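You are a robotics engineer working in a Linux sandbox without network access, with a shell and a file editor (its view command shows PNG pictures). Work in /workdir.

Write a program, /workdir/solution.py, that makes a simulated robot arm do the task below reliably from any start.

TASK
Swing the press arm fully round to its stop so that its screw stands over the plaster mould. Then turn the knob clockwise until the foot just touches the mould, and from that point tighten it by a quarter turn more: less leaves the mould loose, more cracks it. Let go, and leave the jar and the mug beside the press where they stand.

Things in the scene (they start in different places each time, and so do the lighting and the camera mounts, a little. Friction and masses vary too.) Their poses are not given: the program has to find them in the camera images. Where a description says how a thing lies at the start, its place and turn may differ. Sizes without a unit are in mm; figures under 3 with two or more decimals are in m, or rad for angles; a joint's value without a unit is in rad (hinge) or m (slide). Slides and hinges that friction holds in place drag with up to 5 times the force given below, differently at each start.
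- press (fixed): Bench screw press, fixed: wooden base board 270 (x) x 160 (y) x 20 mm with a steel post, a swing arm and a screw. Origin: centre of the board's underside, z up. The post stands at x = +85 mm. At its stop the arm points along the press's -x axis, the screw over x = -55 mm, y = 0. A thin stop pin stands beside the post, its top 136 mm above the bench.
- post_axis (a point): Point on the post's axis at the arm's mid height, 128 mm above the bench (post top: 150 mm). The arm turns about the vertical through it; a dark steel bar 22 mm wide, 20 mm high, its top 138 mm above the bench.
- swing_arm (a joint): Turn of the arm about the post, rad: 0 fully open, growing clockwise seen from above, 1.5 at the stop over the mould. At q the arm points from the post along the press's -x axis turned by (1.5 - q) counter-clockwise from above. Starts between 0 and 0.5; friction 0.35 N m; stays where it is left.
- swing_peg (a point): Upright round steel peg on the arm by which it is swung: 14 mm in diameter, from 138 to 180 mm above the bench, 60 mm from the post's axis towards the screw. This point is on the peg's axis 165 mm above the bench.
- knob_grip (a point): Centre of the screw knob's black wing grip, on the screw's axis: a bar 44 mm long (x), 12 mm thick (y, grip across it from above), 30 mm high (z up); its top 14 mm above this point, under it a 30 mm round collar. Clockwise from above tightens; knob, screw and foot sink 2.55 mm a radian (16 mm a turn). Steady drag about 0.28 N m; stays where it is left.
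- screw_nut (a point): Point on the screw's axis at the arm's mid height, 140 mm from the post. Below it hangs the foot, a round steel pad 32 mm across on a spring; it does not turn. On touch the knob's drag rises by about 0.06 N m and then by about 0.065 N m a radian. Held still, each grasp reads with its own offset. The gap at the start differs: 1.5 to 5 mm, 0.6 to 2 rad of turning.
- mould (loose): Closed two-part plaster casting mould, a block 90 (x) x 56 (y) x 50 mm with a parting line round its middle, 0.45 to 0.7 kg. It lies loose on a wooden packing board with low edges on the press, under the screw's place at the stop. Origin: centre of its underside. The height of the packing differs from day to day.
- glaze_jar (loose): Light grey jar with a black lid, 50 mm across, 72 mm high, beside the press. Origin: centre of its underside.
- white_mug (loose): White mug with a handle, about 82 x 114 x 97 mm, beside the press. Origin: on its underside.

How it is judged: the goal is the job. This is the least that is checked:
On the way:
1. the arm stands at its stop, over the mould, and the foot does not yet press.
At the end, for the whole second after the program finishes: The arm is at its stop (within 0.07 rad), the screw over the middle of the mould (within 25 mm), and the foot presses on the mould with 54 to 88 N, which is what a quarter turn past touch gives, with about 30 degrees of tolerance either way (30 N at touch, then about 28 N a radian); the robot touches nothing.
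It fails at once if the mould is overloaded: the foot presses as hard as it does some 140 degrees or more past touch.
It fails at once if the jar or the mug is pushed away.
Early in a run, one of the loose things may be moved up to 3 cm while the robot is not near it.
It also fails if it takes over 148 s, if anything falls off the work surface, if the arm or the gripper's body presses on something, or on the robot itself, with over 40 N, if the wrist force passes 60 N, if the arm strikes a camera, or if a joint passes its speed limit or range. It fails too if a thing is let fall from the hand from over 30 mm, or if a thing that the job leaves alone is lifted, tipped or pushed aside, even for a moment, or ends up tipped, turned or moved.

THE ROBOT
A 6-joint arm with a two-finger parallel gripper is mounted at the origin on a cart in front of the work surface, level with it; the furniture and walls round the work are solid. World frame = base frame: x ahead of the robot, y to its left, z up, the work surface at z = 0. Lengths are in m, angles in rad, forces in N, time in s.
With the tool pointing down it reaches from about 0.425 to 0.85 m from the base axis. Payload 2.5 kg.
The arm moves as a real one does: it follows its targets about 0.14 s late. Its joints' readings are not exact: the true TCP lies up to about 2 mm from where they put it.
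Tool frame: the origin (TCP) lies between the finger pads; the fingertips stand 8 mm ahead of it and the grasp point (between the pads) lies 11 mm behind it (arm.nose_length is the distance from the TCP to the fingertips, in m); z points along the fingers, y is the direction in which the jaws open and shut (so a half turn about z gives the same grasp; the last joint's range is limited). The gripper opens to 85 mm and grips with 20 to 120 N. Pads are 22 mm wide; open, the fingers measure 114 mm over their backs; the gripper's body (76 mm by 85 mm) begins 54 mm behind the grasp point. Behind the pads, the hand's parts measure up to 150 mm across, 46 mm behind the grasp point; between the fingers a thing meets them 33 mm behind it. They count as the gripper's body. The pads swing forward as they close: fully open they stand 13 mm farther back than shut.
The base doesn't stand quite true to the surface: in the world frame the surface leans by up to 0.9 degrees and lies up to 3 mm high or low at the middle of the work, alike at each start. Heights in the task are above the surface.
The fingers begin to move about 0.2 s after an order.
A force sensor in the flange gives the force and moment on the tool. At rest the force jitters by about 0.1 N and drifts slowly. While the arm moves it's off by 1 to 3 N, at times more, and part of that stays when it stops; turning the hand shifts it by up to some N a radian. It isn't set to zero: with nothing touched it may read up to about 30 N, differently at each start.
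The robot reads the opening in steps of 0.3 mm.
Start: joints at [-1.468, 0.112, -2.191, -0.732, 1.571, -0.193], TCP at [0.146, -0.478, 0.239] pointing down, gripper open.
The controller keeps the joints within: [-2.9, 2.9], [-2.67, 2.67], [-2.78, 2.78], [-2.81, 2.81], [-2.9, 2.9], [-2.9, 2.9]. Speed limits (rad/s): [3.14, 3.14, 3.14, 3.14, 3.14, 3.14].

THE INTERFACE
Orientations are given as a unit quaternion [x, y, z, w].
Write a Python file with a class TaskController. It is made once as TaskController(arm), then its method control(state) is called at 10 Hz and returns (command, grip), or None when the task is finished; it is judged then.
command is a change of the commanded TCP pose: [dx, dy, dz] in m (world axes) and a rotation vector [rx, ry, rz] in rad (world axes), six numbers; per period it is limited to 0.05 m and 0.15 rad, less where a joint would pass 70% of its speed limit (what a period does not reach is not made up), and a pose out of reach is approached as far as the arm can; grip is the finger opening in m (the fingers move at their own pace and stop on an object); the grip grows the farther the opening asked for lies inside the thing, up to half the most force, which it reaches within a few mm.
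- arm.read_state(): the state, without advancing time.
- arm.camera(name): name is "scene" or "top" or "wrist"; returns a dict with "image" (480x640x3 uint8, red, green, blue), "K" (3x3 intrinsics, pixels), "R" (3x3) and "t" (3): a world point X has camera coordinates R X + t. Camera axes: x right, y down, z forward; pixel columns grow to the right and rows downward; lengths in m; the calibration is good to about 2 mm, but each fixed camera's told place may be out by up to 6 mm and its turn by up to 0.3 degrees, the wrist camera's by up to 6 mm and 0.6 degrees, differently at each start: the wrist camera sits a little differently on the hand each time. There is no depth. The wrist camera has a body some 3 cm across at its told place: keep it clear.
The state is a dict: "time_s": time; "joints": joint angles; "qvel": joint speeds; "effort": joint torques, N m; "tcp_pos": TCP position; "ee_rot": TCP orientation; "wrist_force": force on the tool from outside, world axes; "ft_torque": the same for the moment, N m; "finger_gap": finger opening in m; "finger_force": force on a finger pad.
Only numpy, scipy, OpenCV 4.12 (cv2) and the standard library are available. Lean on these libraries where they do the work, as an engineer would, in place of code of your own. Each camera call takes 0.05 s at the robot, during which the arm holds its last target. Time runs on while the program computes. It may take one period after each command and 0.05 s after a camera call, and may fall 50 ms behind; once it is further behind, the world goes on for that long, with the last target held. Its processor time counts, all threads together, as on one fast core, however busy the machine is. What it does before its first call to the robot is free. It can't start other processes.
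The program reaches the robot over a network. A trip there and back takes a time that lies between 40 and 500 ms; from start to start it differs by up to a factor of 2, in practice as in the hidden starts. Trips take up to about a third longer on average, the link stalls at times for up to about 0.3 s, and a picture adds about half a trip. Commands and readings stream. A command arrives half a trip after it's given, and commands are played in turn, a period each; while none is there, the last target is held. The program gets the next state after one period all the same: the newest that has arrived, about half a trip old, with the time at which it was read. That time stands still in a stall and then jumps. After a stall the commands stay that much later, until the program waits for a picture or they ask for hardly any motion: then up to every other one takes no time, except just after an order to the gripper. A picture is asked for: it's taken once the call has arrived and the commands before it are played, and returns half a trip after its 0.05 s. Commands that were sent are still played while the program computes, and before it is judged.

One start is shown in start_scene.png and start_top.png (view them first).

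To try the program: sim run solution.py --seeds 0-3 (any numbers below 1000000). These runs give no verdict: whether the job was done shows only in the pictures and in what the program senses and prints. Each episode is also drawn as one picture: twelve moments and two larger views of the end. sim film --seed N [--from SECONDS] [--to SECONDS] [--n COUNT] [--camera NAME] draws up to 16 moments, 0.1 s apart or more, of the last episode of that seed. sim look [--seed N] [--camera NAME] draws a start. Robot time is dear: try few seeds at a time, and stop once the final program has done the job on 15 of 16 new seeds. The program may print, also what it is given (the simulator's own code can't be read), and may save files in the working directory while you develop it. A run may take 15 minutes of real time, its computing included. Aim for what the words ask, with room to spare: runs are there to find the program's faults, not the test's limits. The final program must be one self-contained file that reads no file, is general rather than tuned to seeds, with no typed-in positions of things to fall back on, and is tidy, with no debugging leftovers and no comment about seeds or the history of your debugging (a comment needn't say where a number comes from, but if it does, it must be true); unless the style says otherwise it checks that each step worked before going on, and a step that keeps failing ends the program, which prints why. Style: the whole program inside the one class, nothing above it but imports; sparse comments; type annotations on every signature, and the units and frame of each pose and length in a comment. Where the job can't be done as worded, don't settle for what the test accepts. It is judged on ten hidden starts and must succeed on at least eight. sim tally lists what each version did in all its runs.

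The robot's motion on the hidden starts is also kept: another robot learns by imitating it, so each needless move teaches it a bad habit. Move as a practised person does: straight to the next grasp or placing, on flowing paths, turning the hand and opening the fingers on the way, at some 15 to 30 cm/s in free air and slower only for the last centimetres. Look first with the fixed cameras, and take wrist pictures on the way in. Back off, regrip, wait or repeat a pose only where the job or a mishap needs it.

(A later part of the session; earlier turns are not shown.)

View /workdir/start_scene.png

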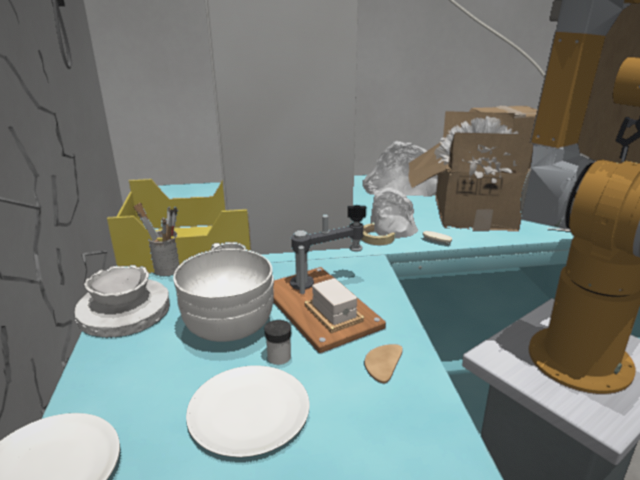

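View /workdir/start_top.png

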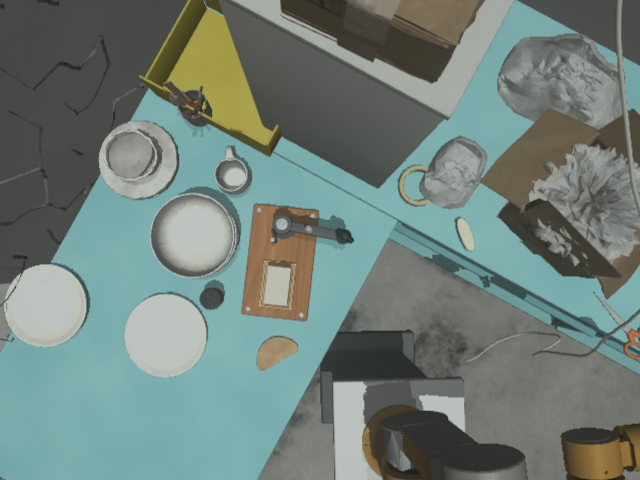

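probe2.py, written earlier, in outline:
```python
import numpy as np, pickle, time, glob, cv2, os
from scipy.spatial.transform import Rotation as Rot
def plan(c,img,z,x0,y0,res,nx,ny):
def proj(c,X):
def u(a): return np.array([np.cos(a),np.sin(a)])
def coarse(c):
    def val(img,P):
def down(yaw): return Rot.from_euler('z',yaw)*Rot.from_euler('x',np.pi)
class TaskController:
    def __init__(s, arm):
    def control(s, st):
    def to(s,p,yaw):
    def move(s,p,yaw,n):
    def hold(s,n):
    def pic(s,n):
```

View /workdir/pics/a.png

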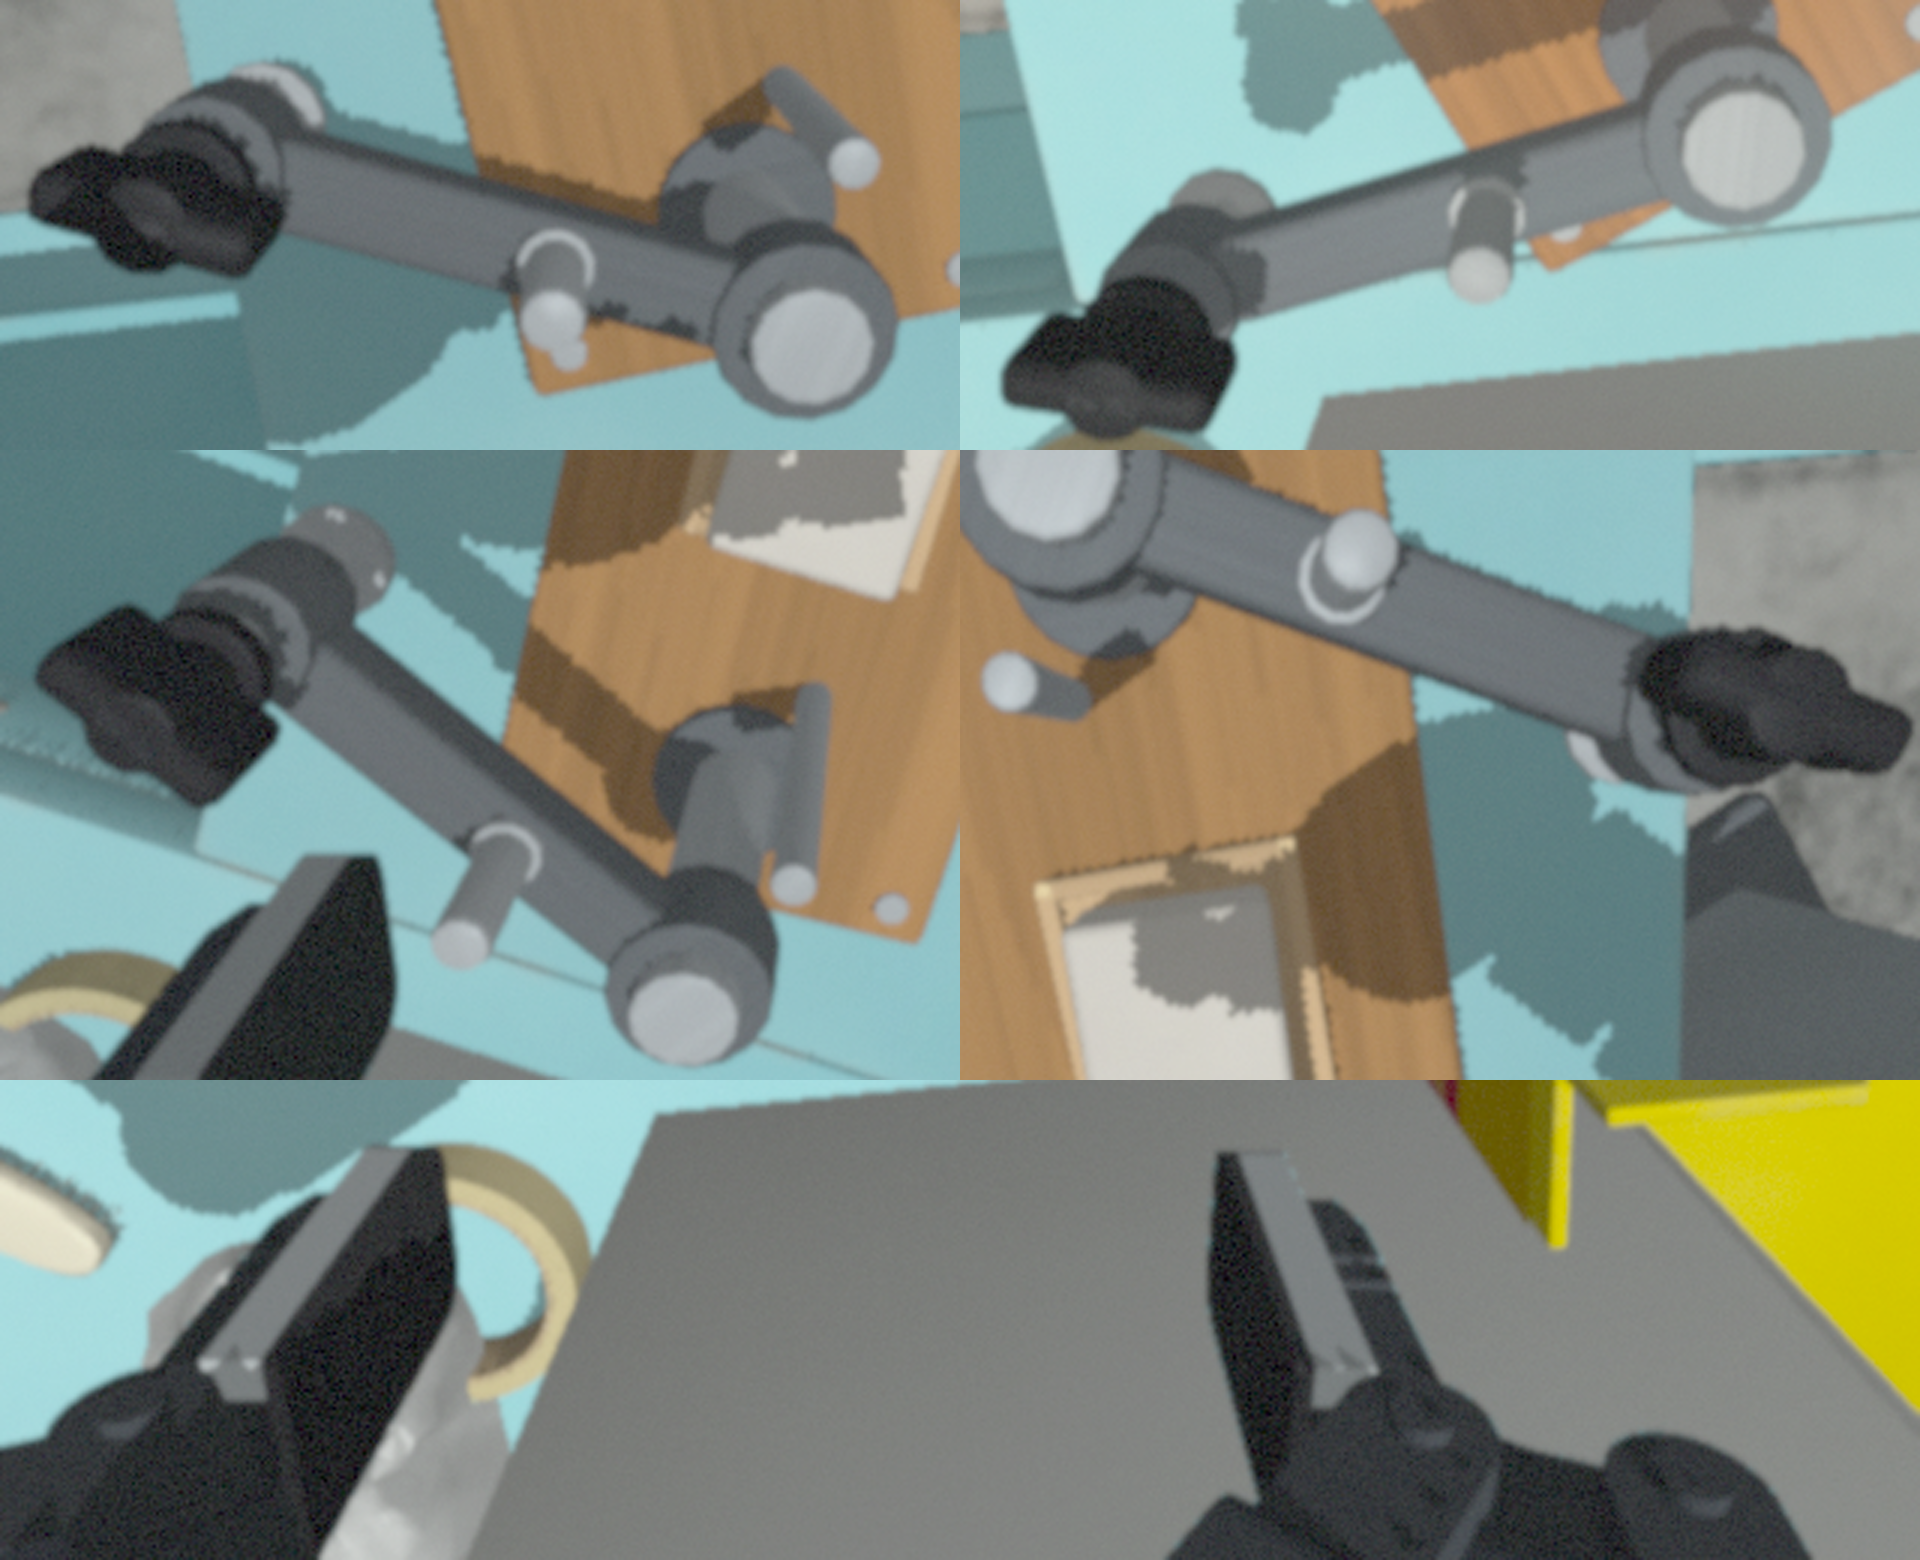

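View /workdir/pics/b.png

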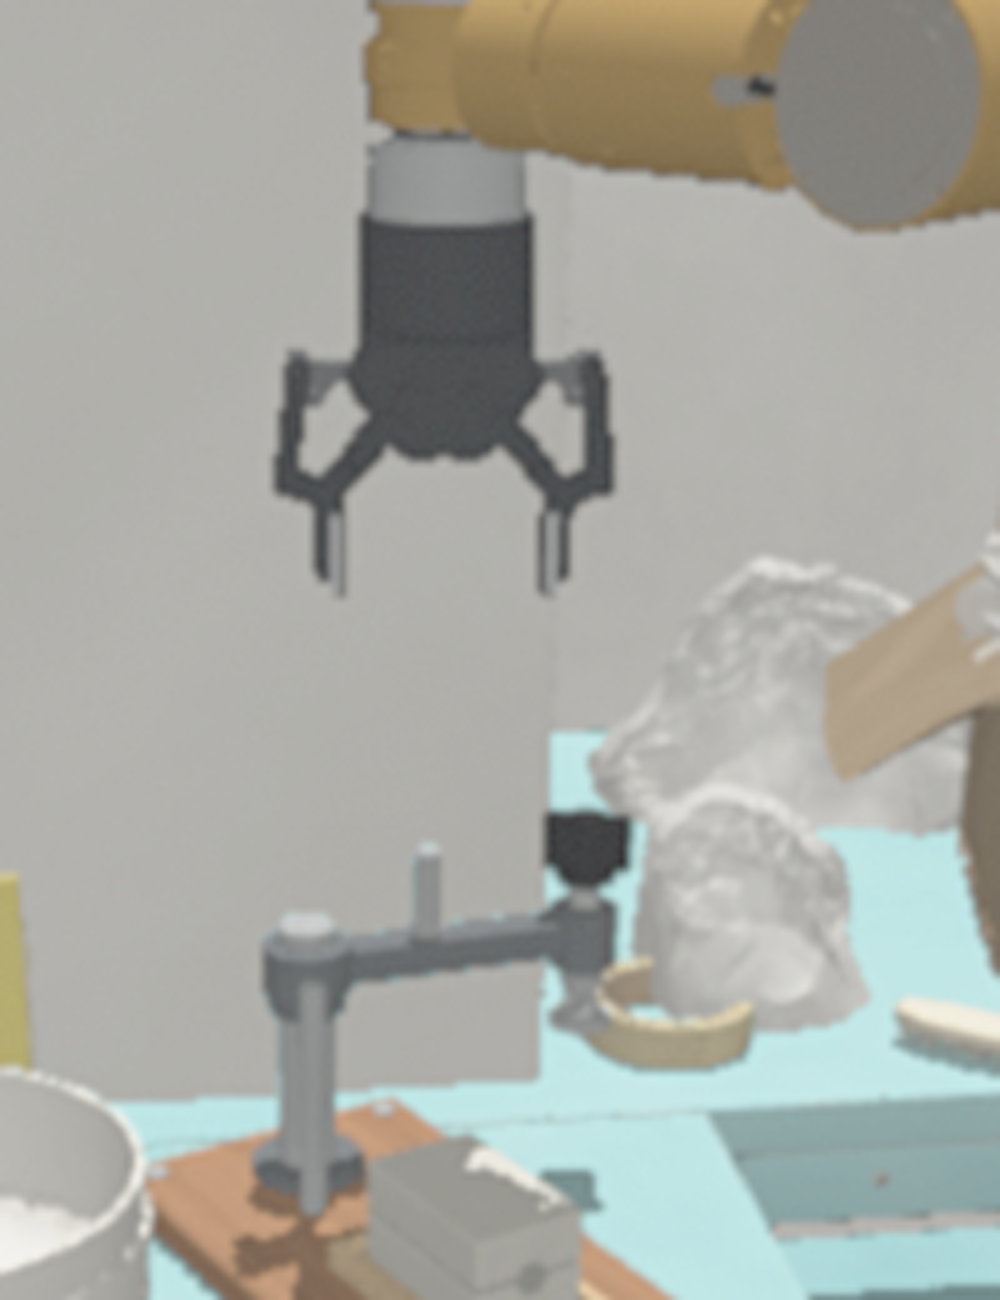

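```bash
cd /workdir; cat > vis.py <<'E'
import cv2, numpy as np
from scipy.optimize import least_squares
from scipy.spatial.transform import Rotation
from scipy.ndimage import map_coordinates
class V:
    # model: post x,y, surface z, board yaw, arm yaw, wing yaw, wing top, lean(2), cam shift(3), cam turn(3)
    SPREAD=np.array([.02,.02,.0025,.03,.1,.5,.01,.008,.008,.004,.004,.004,.006,.006,.006])
    CAP=.013; TIP=-.005; 
    @staticmethod
    def box(xs,ys,zs): return np.array([(x,y,z) for x in xs for y in ys for z in zs])
    @staticmethod
    def disc(x,r,z):
        a=np.linspace(0,2*np.pi,24,endpoint=False); return np.c_[x+r*np.cos(a),r*np.sin(a),np.full(24,z)]
    def parts(s,gap):
        yes=lambda p:np.ones(len(p),bool)
        P={
         'cap':('arm',s.disc(0,s.CAP,.150),'light',yes),
         'peg':('arm',s.disc(.06,.007,.180),'red',yes),
         'bar':('arm',s.box((0,.14),(-.011,.011),(.118,.138)),'dark',lambda p:(p[:,0]>.028)&(p[:,0]<.112)&(abs(p[:,0]-.06)>.01)),
         'board':('board',s.box((-.22,.05),(-.08,.08),(0,.02)),'wood',yes),
         'wing':('knob',s.box((-.022,.022),(-.006,.006),(-.028,0)),'dark',lambda p:(abs(p[:,0])>.011)&(p[:,2]>-.02)),
        }
        for n,sg in(('l',1),('r',-1)):
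            P['pad'+n]=('hand',s.box((-.011,.011),(sg*gap/2,),(s.TIP-.0375,s.TIP)),'dark',lambda p:p[:,2]>s.TIP-.03)
        return P
    def pixels(s,m,view,frame,pts):
        if frame=='hand': w=pts@view['Rt'].T+view['pt']
        else:
            yaw={'board':m[3],'arm':m[4],'knob':m[5]}[frame]
            c,sn=np.cos(yaw),np.sin(yaw)
            w=pts@np.array([[c,sn,0],[-sn,c,0],[0,0,1]])
            if frame=='knob': w=w+[.14*np.cos(m[4]),.14*np.sin(m[4]),m[6]]
            w=w-[0,0,.15]
            w=w+np.cross([m[7],m[8],0],w)+m[:3]+[0,0,.15]
        c=w@view['R'].T+view['t']-m[9:12]
        c=(c+np.cross(m[12:15],c))@view['K'].T
        return c[:,:2]/c[:,2:]
    def outline(s,m,view,part):
        frame,v,_,keep=part
        uv=s.pixels(m,view,frame,v)
        h=cv2.convexHull(uv.astype(np.float32),returnPoints=False)[:,0]
        P=[];N=[]
        for i,j in zip(h,np.roll(h,-1)):
            d=uv[j]-uv[i]; L=np.hypot(*d); k=max(1,int(L/(8 if frame=='board' else 3)))
            n=np.array([-d[1],d[0]])/L
            n*=np.sign(n@(uv.mean(0)-uv[i]))
            P.append(v[i]+((np.arange(k)+.5)/k)[:,None]*(v[j]-v[i])); N.append(np.tile(n,(k,1)))
        P=np.vstack(P);N=np.vstack(N); uv=s.pixels(m,view,frame,P)
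        ok=keep(P)&(uv>4).all(1)&(uv<[635,475]).all(1)
        return P[ok],uv[ok],N[ok]
    def prep(s,cam,st):
        im=cv2.GaussianBlur(cam['image'].astype(np.float32),(0,0),.8)
        val=np.log(im.max(2)+25)
        ch={'light':val,'dark':-val,'red':np.log(im[...,0]+25),'wood':1.5*(im[...,0]-im[...,2])/(im[...,0]+im[...,2]+20)}
        return dict(cam,ch=ch,Rt=Rotation.from_quat(st['ee_rot']).as_matrix(),pt=st['tcp_pos'],gap=st['finger_gap'])
    @staticmethod
    def step(img,uv,n):
        f=lambda p:map_coordinates(img,[p[...,1],p[...,0]],order=1,mode='nearest')
        return f(uv+n)-f(uv-n)
    def slide(s,m,view,parts,R):
        g=np.arange(-R,R+1,2.); S=np.stack(np.meshgrid(g,g),-1).reshape(-1,1,2); sc=0
        for p in parts:
            _,uv,n=s.outline(m,view,p)
            sc=sc+np.clip(s.step(view['ch'][p[2]],uv+S,1.5*n),-.4,.4).mean(1)
        return S[np.argmax(sc),0]
    def match(s,m,view,part,R):
        P,uv,n=s.outline(m,view,part)
        o=np.arange(-R,R+.1,.25)
        g=s.step(view['ch'][part[2]],uv[:,None]+o[:,None]*n[:,None],n[:,None])
        k=g.argmax(1); ok=(g.max(1)>.1)&(k>0)&(k<len(o)-1)
        return P[ok],(uv+o[k][:,None]*n)[ok],n[ok],ok.mean() if len(ok) else 0
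    def fit(s,m0,view,spread=None):
        spread=s.SPREAD if spread is None else spread
        parts=s.parts(view['gap']); m=m0.copy(); f=view['K'][0,0]
        def solve(m,M):
            def res(z):
                x=m0+z*spread
                return np.concatenate([z]+[((s.pixels(x,view,fr,P)-uv)*n).sum(1)/1.5 for fr,P,uv,n in M])
            def loss(z):
                r=np.vstack([np.log1p(4*z)/4,1/(1+4*z),-4/(1+4*z)**2]); r[:,:15]=[z[:15],np.ones(15),np.zeros(15)]; return r
            return m0+spread*least_squares(res,(m-m0)/spread,loss=loss,max_nfev=8).x
        M=[]
        for names,R in((('padl','padr'),26),(('cap','peg','bar'),40)):
            sh=s.slide(m,view,[parts[k] for k in names],R)
            for k in names:
                P,uv,n=s.outline(m,view,parts[k]); M.append((parts[k][0],P,uv+sh,n))
            m=solve(m,M)
        for it,R in enumerate((8,5,3,2.5)):
            if it==2:
                best=[]
                for w in np.arange(-np.pi/2,np.pi/2,.08):
                    for h in (-.006,-.003,0,.003,.006):
                        x=m.copy(); x[5]=m0[5]+w; x[6]=m0[6]+h
                        _,uv,n=s.outline(x,view,parts['wing'])
                        best.append((np.clip(s.step(view['ch']['dark'],uv,1.5*n),-.6,.6).mean() if len(uv) else -1,x))
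                m=max(best,key=lambda b:b[0])[1]
            r={k:s.match(m,view,p,R) for k,p in parts.items() if it>=2 or k!='wing'}
            m=solve(m,[(parts[k][0],)+v[:3] for k,v in r.items()])
        s.r=r
        return m,{k:round(float(s.match(m,view,p,1.5)[3]),2) for k,p in parts.items()}
    def draw(s,m,view):
        im=cv2.resize((255*(view['image'][...,::-1]/255.)**.6).astype(np.uint8),None,fx=2,fy=2,interpolation=cv2.INTER_CUBIC)
        for k,p in s.parts(view['gap']).items():
            for u in s.outline(m,view,p)[1]: cv2.circle(im,tuple(np.round(u*2+.5).astype(int)),1,(0,0,255),-1)
        return im
if __name__=='__main__':
    import pickle,time
    from probe2 import coarse
    np.set_printoptions(precision=4,suppress=True,linewidth=220)
    v=V(); ims=[]
    for t in (86411,37728,80666):
        log,pics=pickle.load(open(f'd/w{t}.pkl','rb'))
        e,(_,psi,q,post)=coarse(pics[0][1]); a=psi+np.pi+1.5-q
        m0=np.r_[post,0,psi,a,a,.19,np.zeros(8)]; print(t,m0)
        for i in (2,5,6):
            view=v.prep(*pics[i][1:]); v.TIP=-.005 if i<6 else .005
            t0=time.process_time(); m,qq=v.fit(m0,view); print(m,qq,round(time.process_time()-t0,2))
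            if i<6: ims.append(v.draw(m,view))
    cv2.imwrite('pics/a.png',np.vstack([np.hstack(ims[0:2]),np.hstack(ims[2:4])]))
E
python3 vis.py
```

View /workdir/pics/a.png

```text
86411 [ 0.5293  0.1956  0.     -0.4223  3.8593  3.8593  0.19    0.      0.      0.      0.      0.      0.      0.      0.    ]
[ 0.5297  0.189  -0.002  -0.4211  3.8073  3.6521  0.1868  0.0007  0.0061 -0.0031 -0.0001 -0.0056  0.0035 -0.0018 -0.0009] {'cap': 0.54, 'peg': 0.62, 'bar': 0.83, 'board': 0.85, 'wing': 0.5, 'padl': 0.22, 'padr': 0.36} 0.31
[ 0.5292  0.1892 -0.006  -0.4202  3.8399  3.7876  0.1832 -0.003  -0.003  -0.0028 -0.0026  0.0016  0.0011  0.0025  0.0028] {'cap': 0.25, 'peg': 0.46, 'bar': 0.39, 'board': 0.87, 'wing': 0.83, 'padl': 0.53, 'padr': 0.39} 0.32
[ 0.5247  0.1963 -0.002  -0.4237  3.798   3.7034  0.1898  0.0074 -0.0024 -0.0035  0.0014 -0.0025 -0.0022 -0.0018 -0.0003] {'cap': 0.76, 'peg': 0.33, 'bar': 0.93, 'board': 0.94, 'wing': 0.52, 'padl': 0.62, 'padr': 0.41} 0.3
37728 [ 0.5777  0.2249  0.     -0.1026  4.329   4.329   0.19    0.      0.      0.      0.      0.      0.      0.      0.    ]
[ 0.5857  0.2134 -0.0106 -0.1104  4.3709  3.8936  0.1884  0.0036  0.0019  0.0029 -0.0025  0.0036  0.0006 -0.0044 -0.0036] {'cap': 0.58, 'peg': 0.17, 'bar': 0.48, 'board': 0.86, 'wing': 0.52, 'padl': 0.59, 'padr': 0.85} 0.3
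[ 0.5872  0.211  -0.0052 -0.1069  4.4255  3.208   0.1948  0.0029  0.      0.0033 -0.001  -0.0004  0.0035  0.0041  0.0002] {'cap': 0.42, 'peg': 0.88, 'bar': 0.29, 'board': 0.94, 'wing': 0.42, 'padl': 0.49, 'padr': 0.59} 0.28
[ 0.6016  0.233   0.0001 -0.1026  4.3286  4.329   0.19   -0.     -0.0002  0.0029 -0.0013  0.0047 -0.0006 -0.0011 -0.0055] {'cap': 0.36, 'peg': 0.0, 'bar': 0.0, 'board': 0.02, 'wing': 0.0, 'padl': 0.65, 'padr': 0.55} 0.26
80666 [ 0.5771  0.2654  0.     -0.1602  4.3414  4.3414  0.19    0.      0.      0.      0.      0.      0.      0.      0.    ]
[ 0.5757  0.2611 -0.0095 -0.1715  4.2754  3.8568  0.1849  0.0071  0.0001 -0.0017 -0.0033  0.0016 -0.0005 -0.0013 -0.0013] {'cap': 0.5, 'peg': 0.58, 'bar': 0.48, 'board': 0.84, 'wing': 0.59, 'padl': 0.64, 'padr': 0.86} 0.28
[ 0.5762  0.2597 -0.0092 -0.1675  4.3076  3.3881  0.1935  0.0039 -0.0025 -0.0005 -0.0047  0.0017  0.0042  0.0059  0.0024] {'cap': 0.33, 'peg': 0.96, 'bar': 0.39, 'board': 0.92, 'wing': 0.17, 'padl': 0.65, 'padr': 0.86} 0.31
[ 0.5732  0.2611 -0.001  -0.1699  4.3741  4.3414  0.19    0.0043 -0.003  -0.0017 -0.0024  0.0023 -0.0021 -0.0002 -0.0014] {'cap': 0.16, 'peg': 0.0, 'bar': 0.07, 'board': 0.49, 'wing': 0.0, 'padl': 0.63, 'padr': 0.78} 0.29
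/workdir/vis.py:64: RuntimeWarning: Mean of empty slice.
  sc=sc+np.clip(s.step(view['ch'][p[2]],uv+S,1.5*n),-.4,.4).mean(1)
numpy/_core/_methods.py:136: RuntimeWarning: invalid value encountered in divide
  ret = um.true_divide(
```

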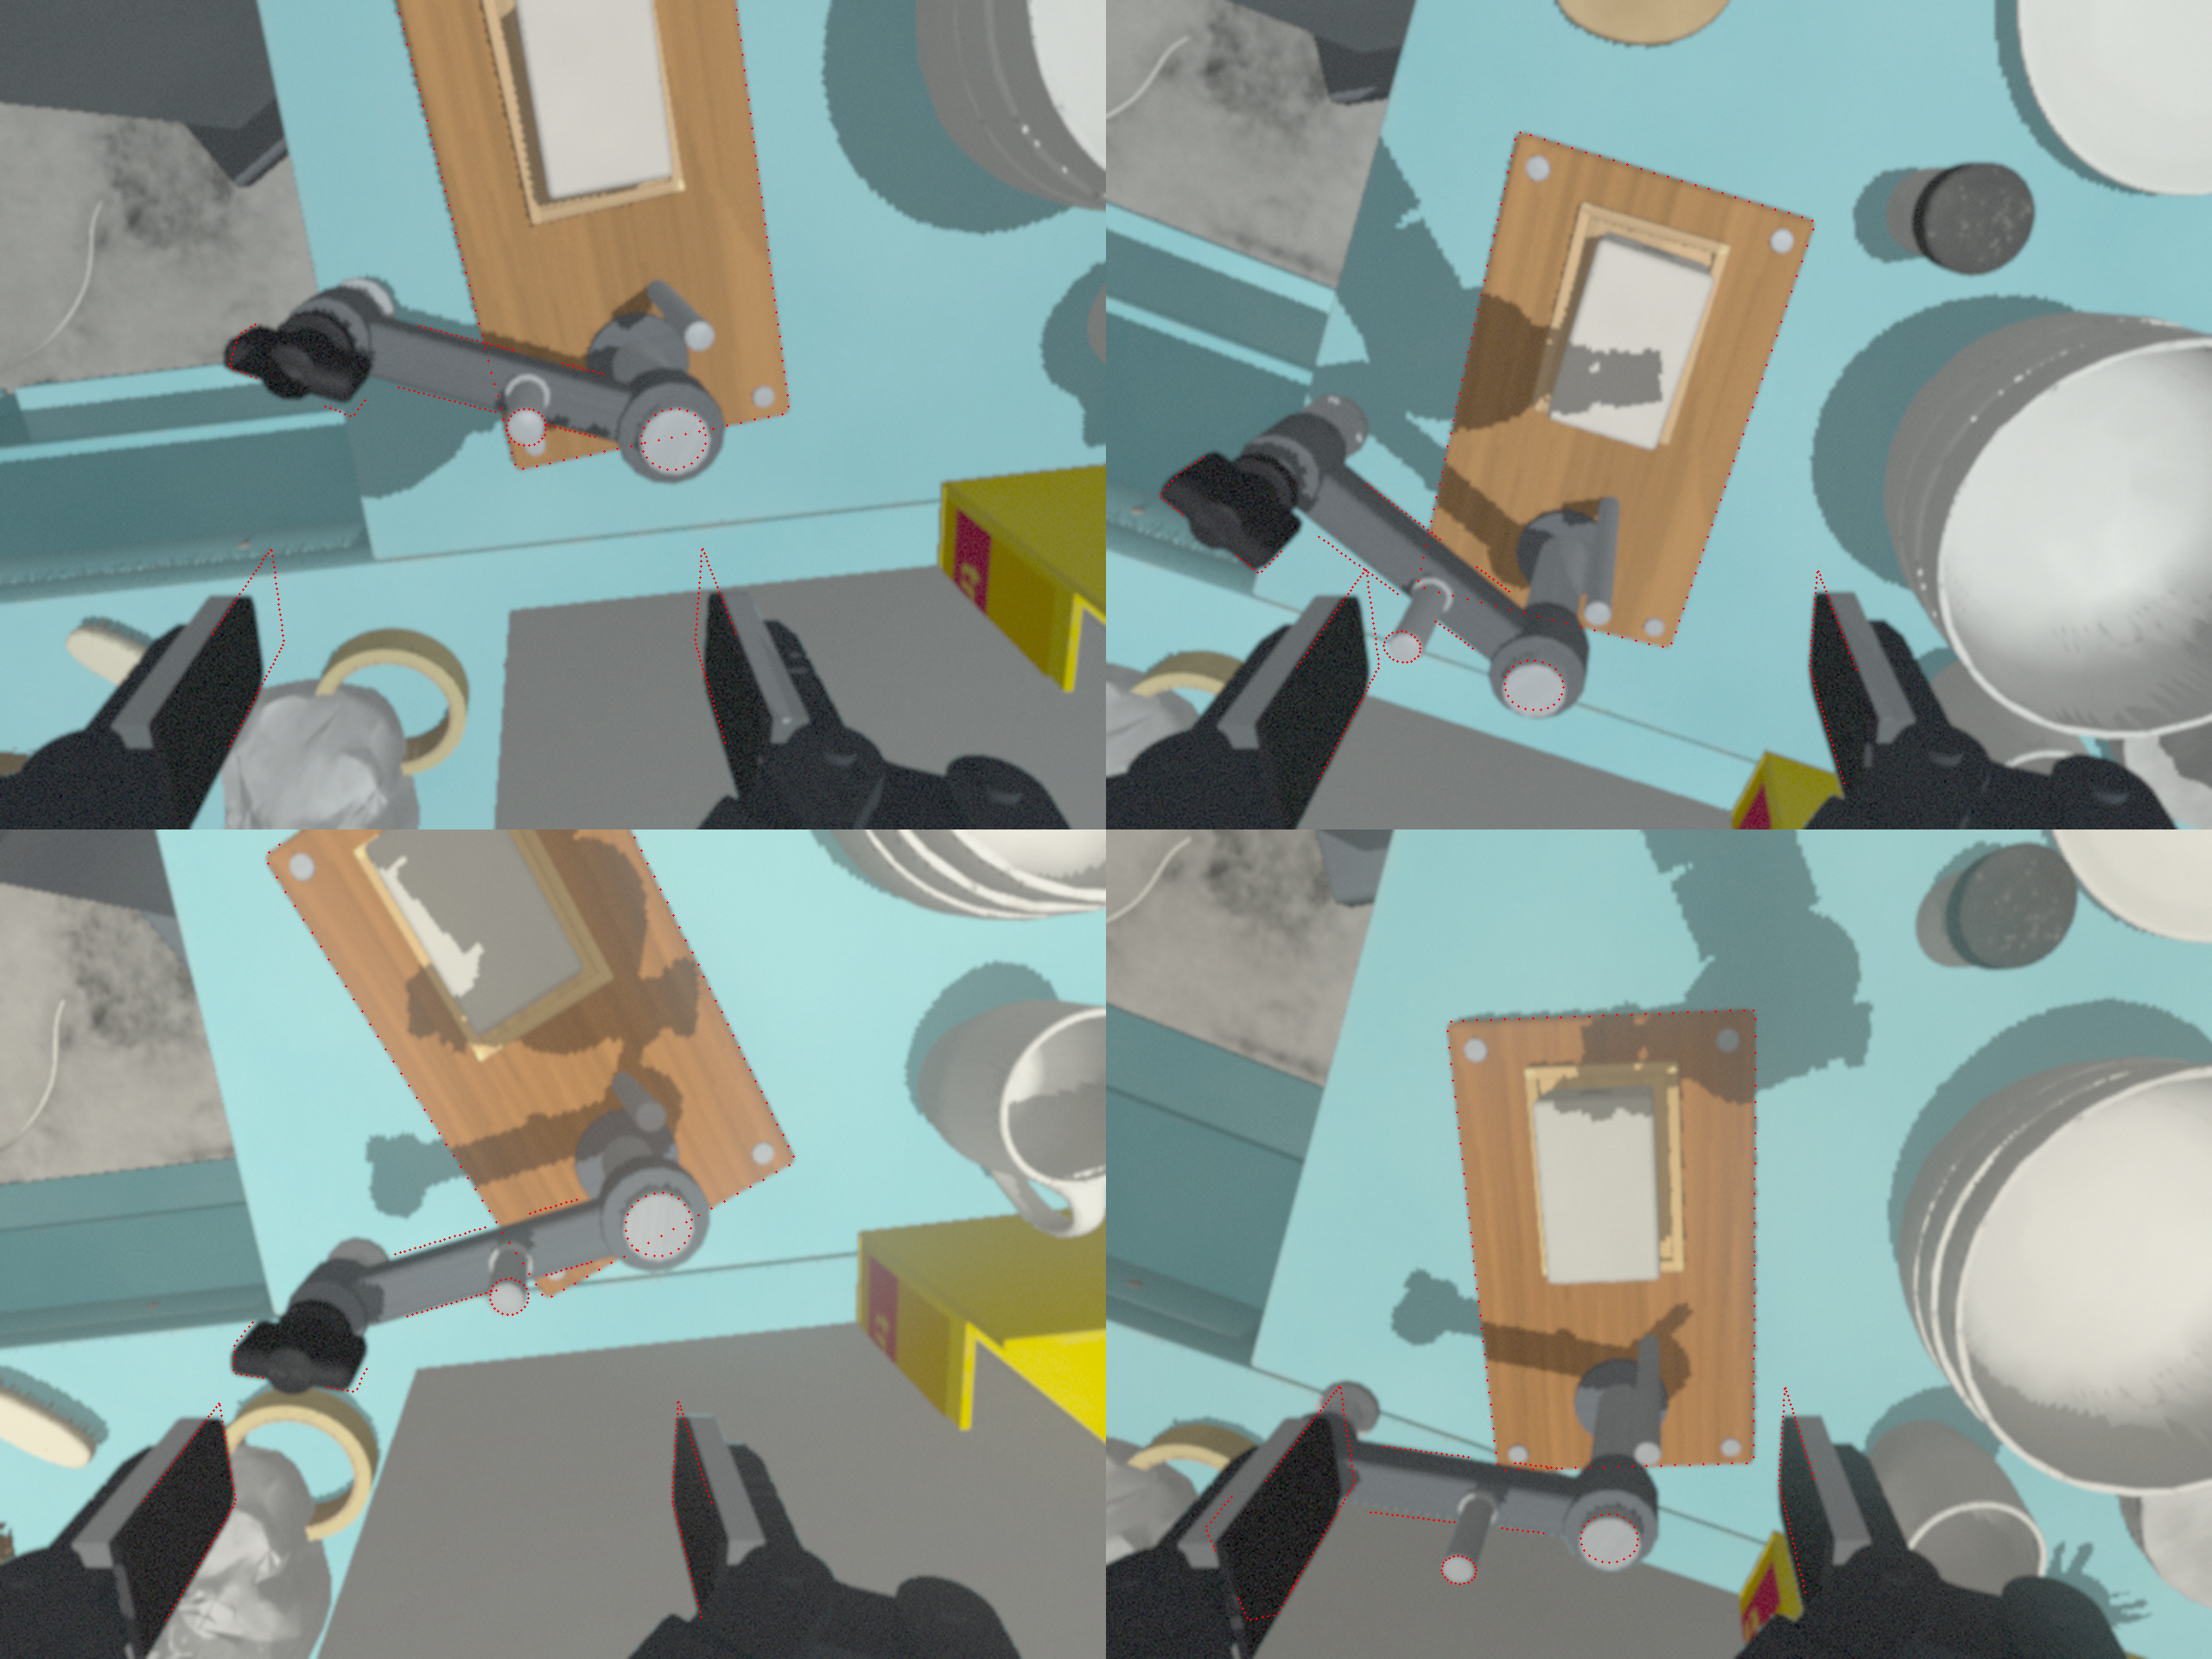

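```bash
cd /workdir; cat > bundle.py <<'E'
import pickle,sys,numpy as np,cv2
from vis import *
from probe2 import coarse
np.set_printoptions(precision=4,suppress=True,linewidth=220)
D0=dict(cap=.014,capz=.150,peg=.007,pegz=.180,bw=.010,bz0=.120,bz1=.136,tip=-.005,px=.011,px0=-.011,py=0.,pt=.002,tip40=.005,wl=.022,ww=.006)
K=list(D0); d0=np.array([D0[k] for k in K]); ds=np.array([.002,.0005,.001,.002,.002,.003,.003,.004,.002,.002,.002,.002,.004,.002,.002])
class B(V):
    d=d0
    def parts(s,gap):
        D=dict(zip(K,s.d)); yes=lambda p:np.ones(len(p),bool)
        tip=D['tip'] if gap>.06 else D['tip40']
        P={'cap':('arm',s.disc(0,D['cap'],D['capz']),'light',yes),
         'peg':('arm',s.disc(.06,D['peg'],D['pegz']),'red',yes),
         'bar':('arm',s.box((0,.14),(-D['bw'],D['bw']),(D['bz0'],D['bz1'])),'dark',lambda p:(p[:,0]>.028)&(p[:,0]<.112)&(abs(p[:,0]-.06)>.01)),
         'board':('board',s.box((-.22,.05),(-.08,.08),(0,.02)),'wood',yes),
         'wing':('knob',s.box((-D['wl'],D['wl']),(-D['ww'],D['ww']),(-.028,0)),'dark',lambda p:(abs(p[:,0])>.011)&(p[:,2]>-.02))}
        for n,sg in(('l',1),('r',-1)):
            P['pad'+n]=('hand',s.box((D['px0'],D['px']),(sg*(gap/2+D['py']),sg*(gap/2+D['py']+D['pt'])),(tip-.0375,tip)),'dark',lambda p:p[:,2]>tip-.03)
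        return P
v=B(); S=[]
for t in (86411,37728,80666):
    log,pics=pickle.load(open(f'd/w{t}.pkl','rb'))
    e,(_,psi,q,post)=coarse(pics[0][1]); a=psi+np.pi+1.5-q
    m0=np.r_[post,0,psi,a,a,.188,np.zeros(8)]
    views=[v.prep(*pics[i][1:]) for i in (2,5,6)]
    m,_=v.fit(m0,views[0]); S.append([m0,m,views])
for it,R in enumerate((12,8,6,4,3,2.5,2.5)):
    M=[]
    for si,(m0,m,views) in enumerate(S):
        for vw in views:
            for k,p in v.parts(vw['gap']).items():
                P,uv,n,_=v.match(m,vw,p,R)
                if len(P)==0: continue
                A=np.c_[p[1],np.ones(len(p[1]))]; W=np.c_[P,np.ones(len(P))]@np.linalg.pinv(A)
                M.append((si,vw,k,W,uv,n))
    def res(z):
        v.d=d0+ds*z[:len(K)]; r=[z]; pp={}
        for si,vw,k,W,uv,n in M:
            m=S[si][0]+V.SPREAD*z[len(K)+15*si:][:15]
            if vw['gap'] not in pp: pp[vw['gap']]=v.parts(vw['gap'])
            p=pp[vw['gap']][k]
            e=((v.pixels(m,vw,p[0],W@p[1])-uv)*n).sum(1); c=R/4
            r.append(np.sign(e)*c*np.sqrt(np.log1p((e/c)**2)))
        return np.concatenate(r)
    z=least_squares(res,np.concatenate([(v.d-d0)/ds]+[(s[1]-s[0])/V.SPREAD for s in S]),max_nfev=10).x
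    res(z)
    for i,s in enumerate(S): s[1]=s[0]+V.SPREAD*z[len(K)+15*i:][:15]
print(dict(zip(K,(v.d*1000).round(1).tolist())))
for m0,m,views in S:
    print('joint',m)
    for vw in views[:2]: print('     ',*v.fit(m0,vw))
ims=[v.draw(s[1],vw) for s in S[:2] for vw in (s[2][0],s[2][2])]
cv2.imwrite('pics/a.png',np.vstack([np.hstack(ims[0:2]),np.hstack(ims[2:4])]))
E
python3 bundle.py 2>&1 | grep -v Warn
```

View /workdir/pics/a.png

```text
{'cap': 13.7, 'capz': 153.6, 'peg': 6.4, 'pegz': 184.7, 'bw': 10.8, 'bz0': 126.9, 'bz1': 140.6, 'tip': -11.1, 'px': 10.0, 'px0': -12.1, 'py': 0.7, 'pt': 0.9, 'tip40': 1.0, 'wl': 20.6, 'ww': 4.5}
joint [ 0.5271  0.1925 -0.0031 -0.4216  3.7923  3.7638  0.1945  0.0046  0.0012 -0.0035 -0.0013 -0.0035 -0.0056 -0.008  -0.0015]
      [ 0.5279  0.1913 -0.0031 -0.4259  3.7905  3.7612  0.193   0.0017  0.0017 -0.0029 -0.0021 -0.0031  0.0014 -0.005  -0.0044] {'cap': 1.0, 'peg': 0.62, 'bar': 0.9, 'board': 0.85, 'wing': 1.0, 'padl': 0.9, 'padr': 0.88}
      [ 0.528   0.1914 -0.0025 -0.4259  3.7876  3.7667  0.1945  0.0009 -0.0036 -0.0027 -0.002  -0.0032  0.0001 -0.0038 -0.0046] {'cap': 0.79, 'peg': 0.71, 'bar': 1.0, 'board': 0.87, 'wing': 0.97, 'padl': 0.91, 'padr': 0.88}
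joint [ 0.5835  0.2143 -0.0037 -0.1051  4.3721  3.9141  0.1924  0.0056  0.0036  0.0031 -0.0001 -0.0044 -0.006  -0.0027  0.0002]
      [ 0.585   0.2133 -0.004  -0.1076  4.3706  3.9035  0.1925  0.0049 -0.0006  0.0032 -0.001  -0.004   0.0018 -0.0036 -0.0017] {'cap': 1.0, 'peg': 0.58, 'bar': 0.98, 'board': 0.86, 'wing': 0.92, 'padl': 0.9, 'padr': 0.88}
      [ 0.5853  0.2136 -0.0022 -0.1054  4.3649  5.7585  0.191   0.0048 -0.0015  0.0034 -0.0011 -0.0043  0.0016 -0.001   0.    ] {'cap': 0.92, 'peg': 1.0, 'bar': 0.45, 'board': 0.93, 'wing': 0.3, 'padl': 0.9, 'padr': 0.91}
joint [ 0.5736  0.2615 -0.0028 -0.1611  4.2632  3.8692  0.1931  0.0042  0.0014 -0.0012 -0.0021 -0.0063 -0.0029  0.0027  0.0083]
      [ 0.5749  0.2608 -0.0036 -0.1651  4.2581  3.8691  0.1933  0.0046  0.0022 -0.001  -0.0026 -0.006   0.0019  0.003   0.0045] {'cap': 1.0, 'peg': 0.96, 'bar': 0.98, 'board': 0.84, 'wing': 1.0, 'padl': 0.92, 'padr': 0.9}
      [ 0.5747  0.261  -0.0024 -0.1646  4.2578  3.9668  0.1918  0.0051 -0.002  -0.0009 -0.0025 -0.0063  0.0009  0.0028  0.0043] {'cap': 0.83, 'peg': 1.0, 'bar': 1.0, 'board': 0.92, 'wing': 0.56, 'padl': 0.91, 'padr': 0.89}
```

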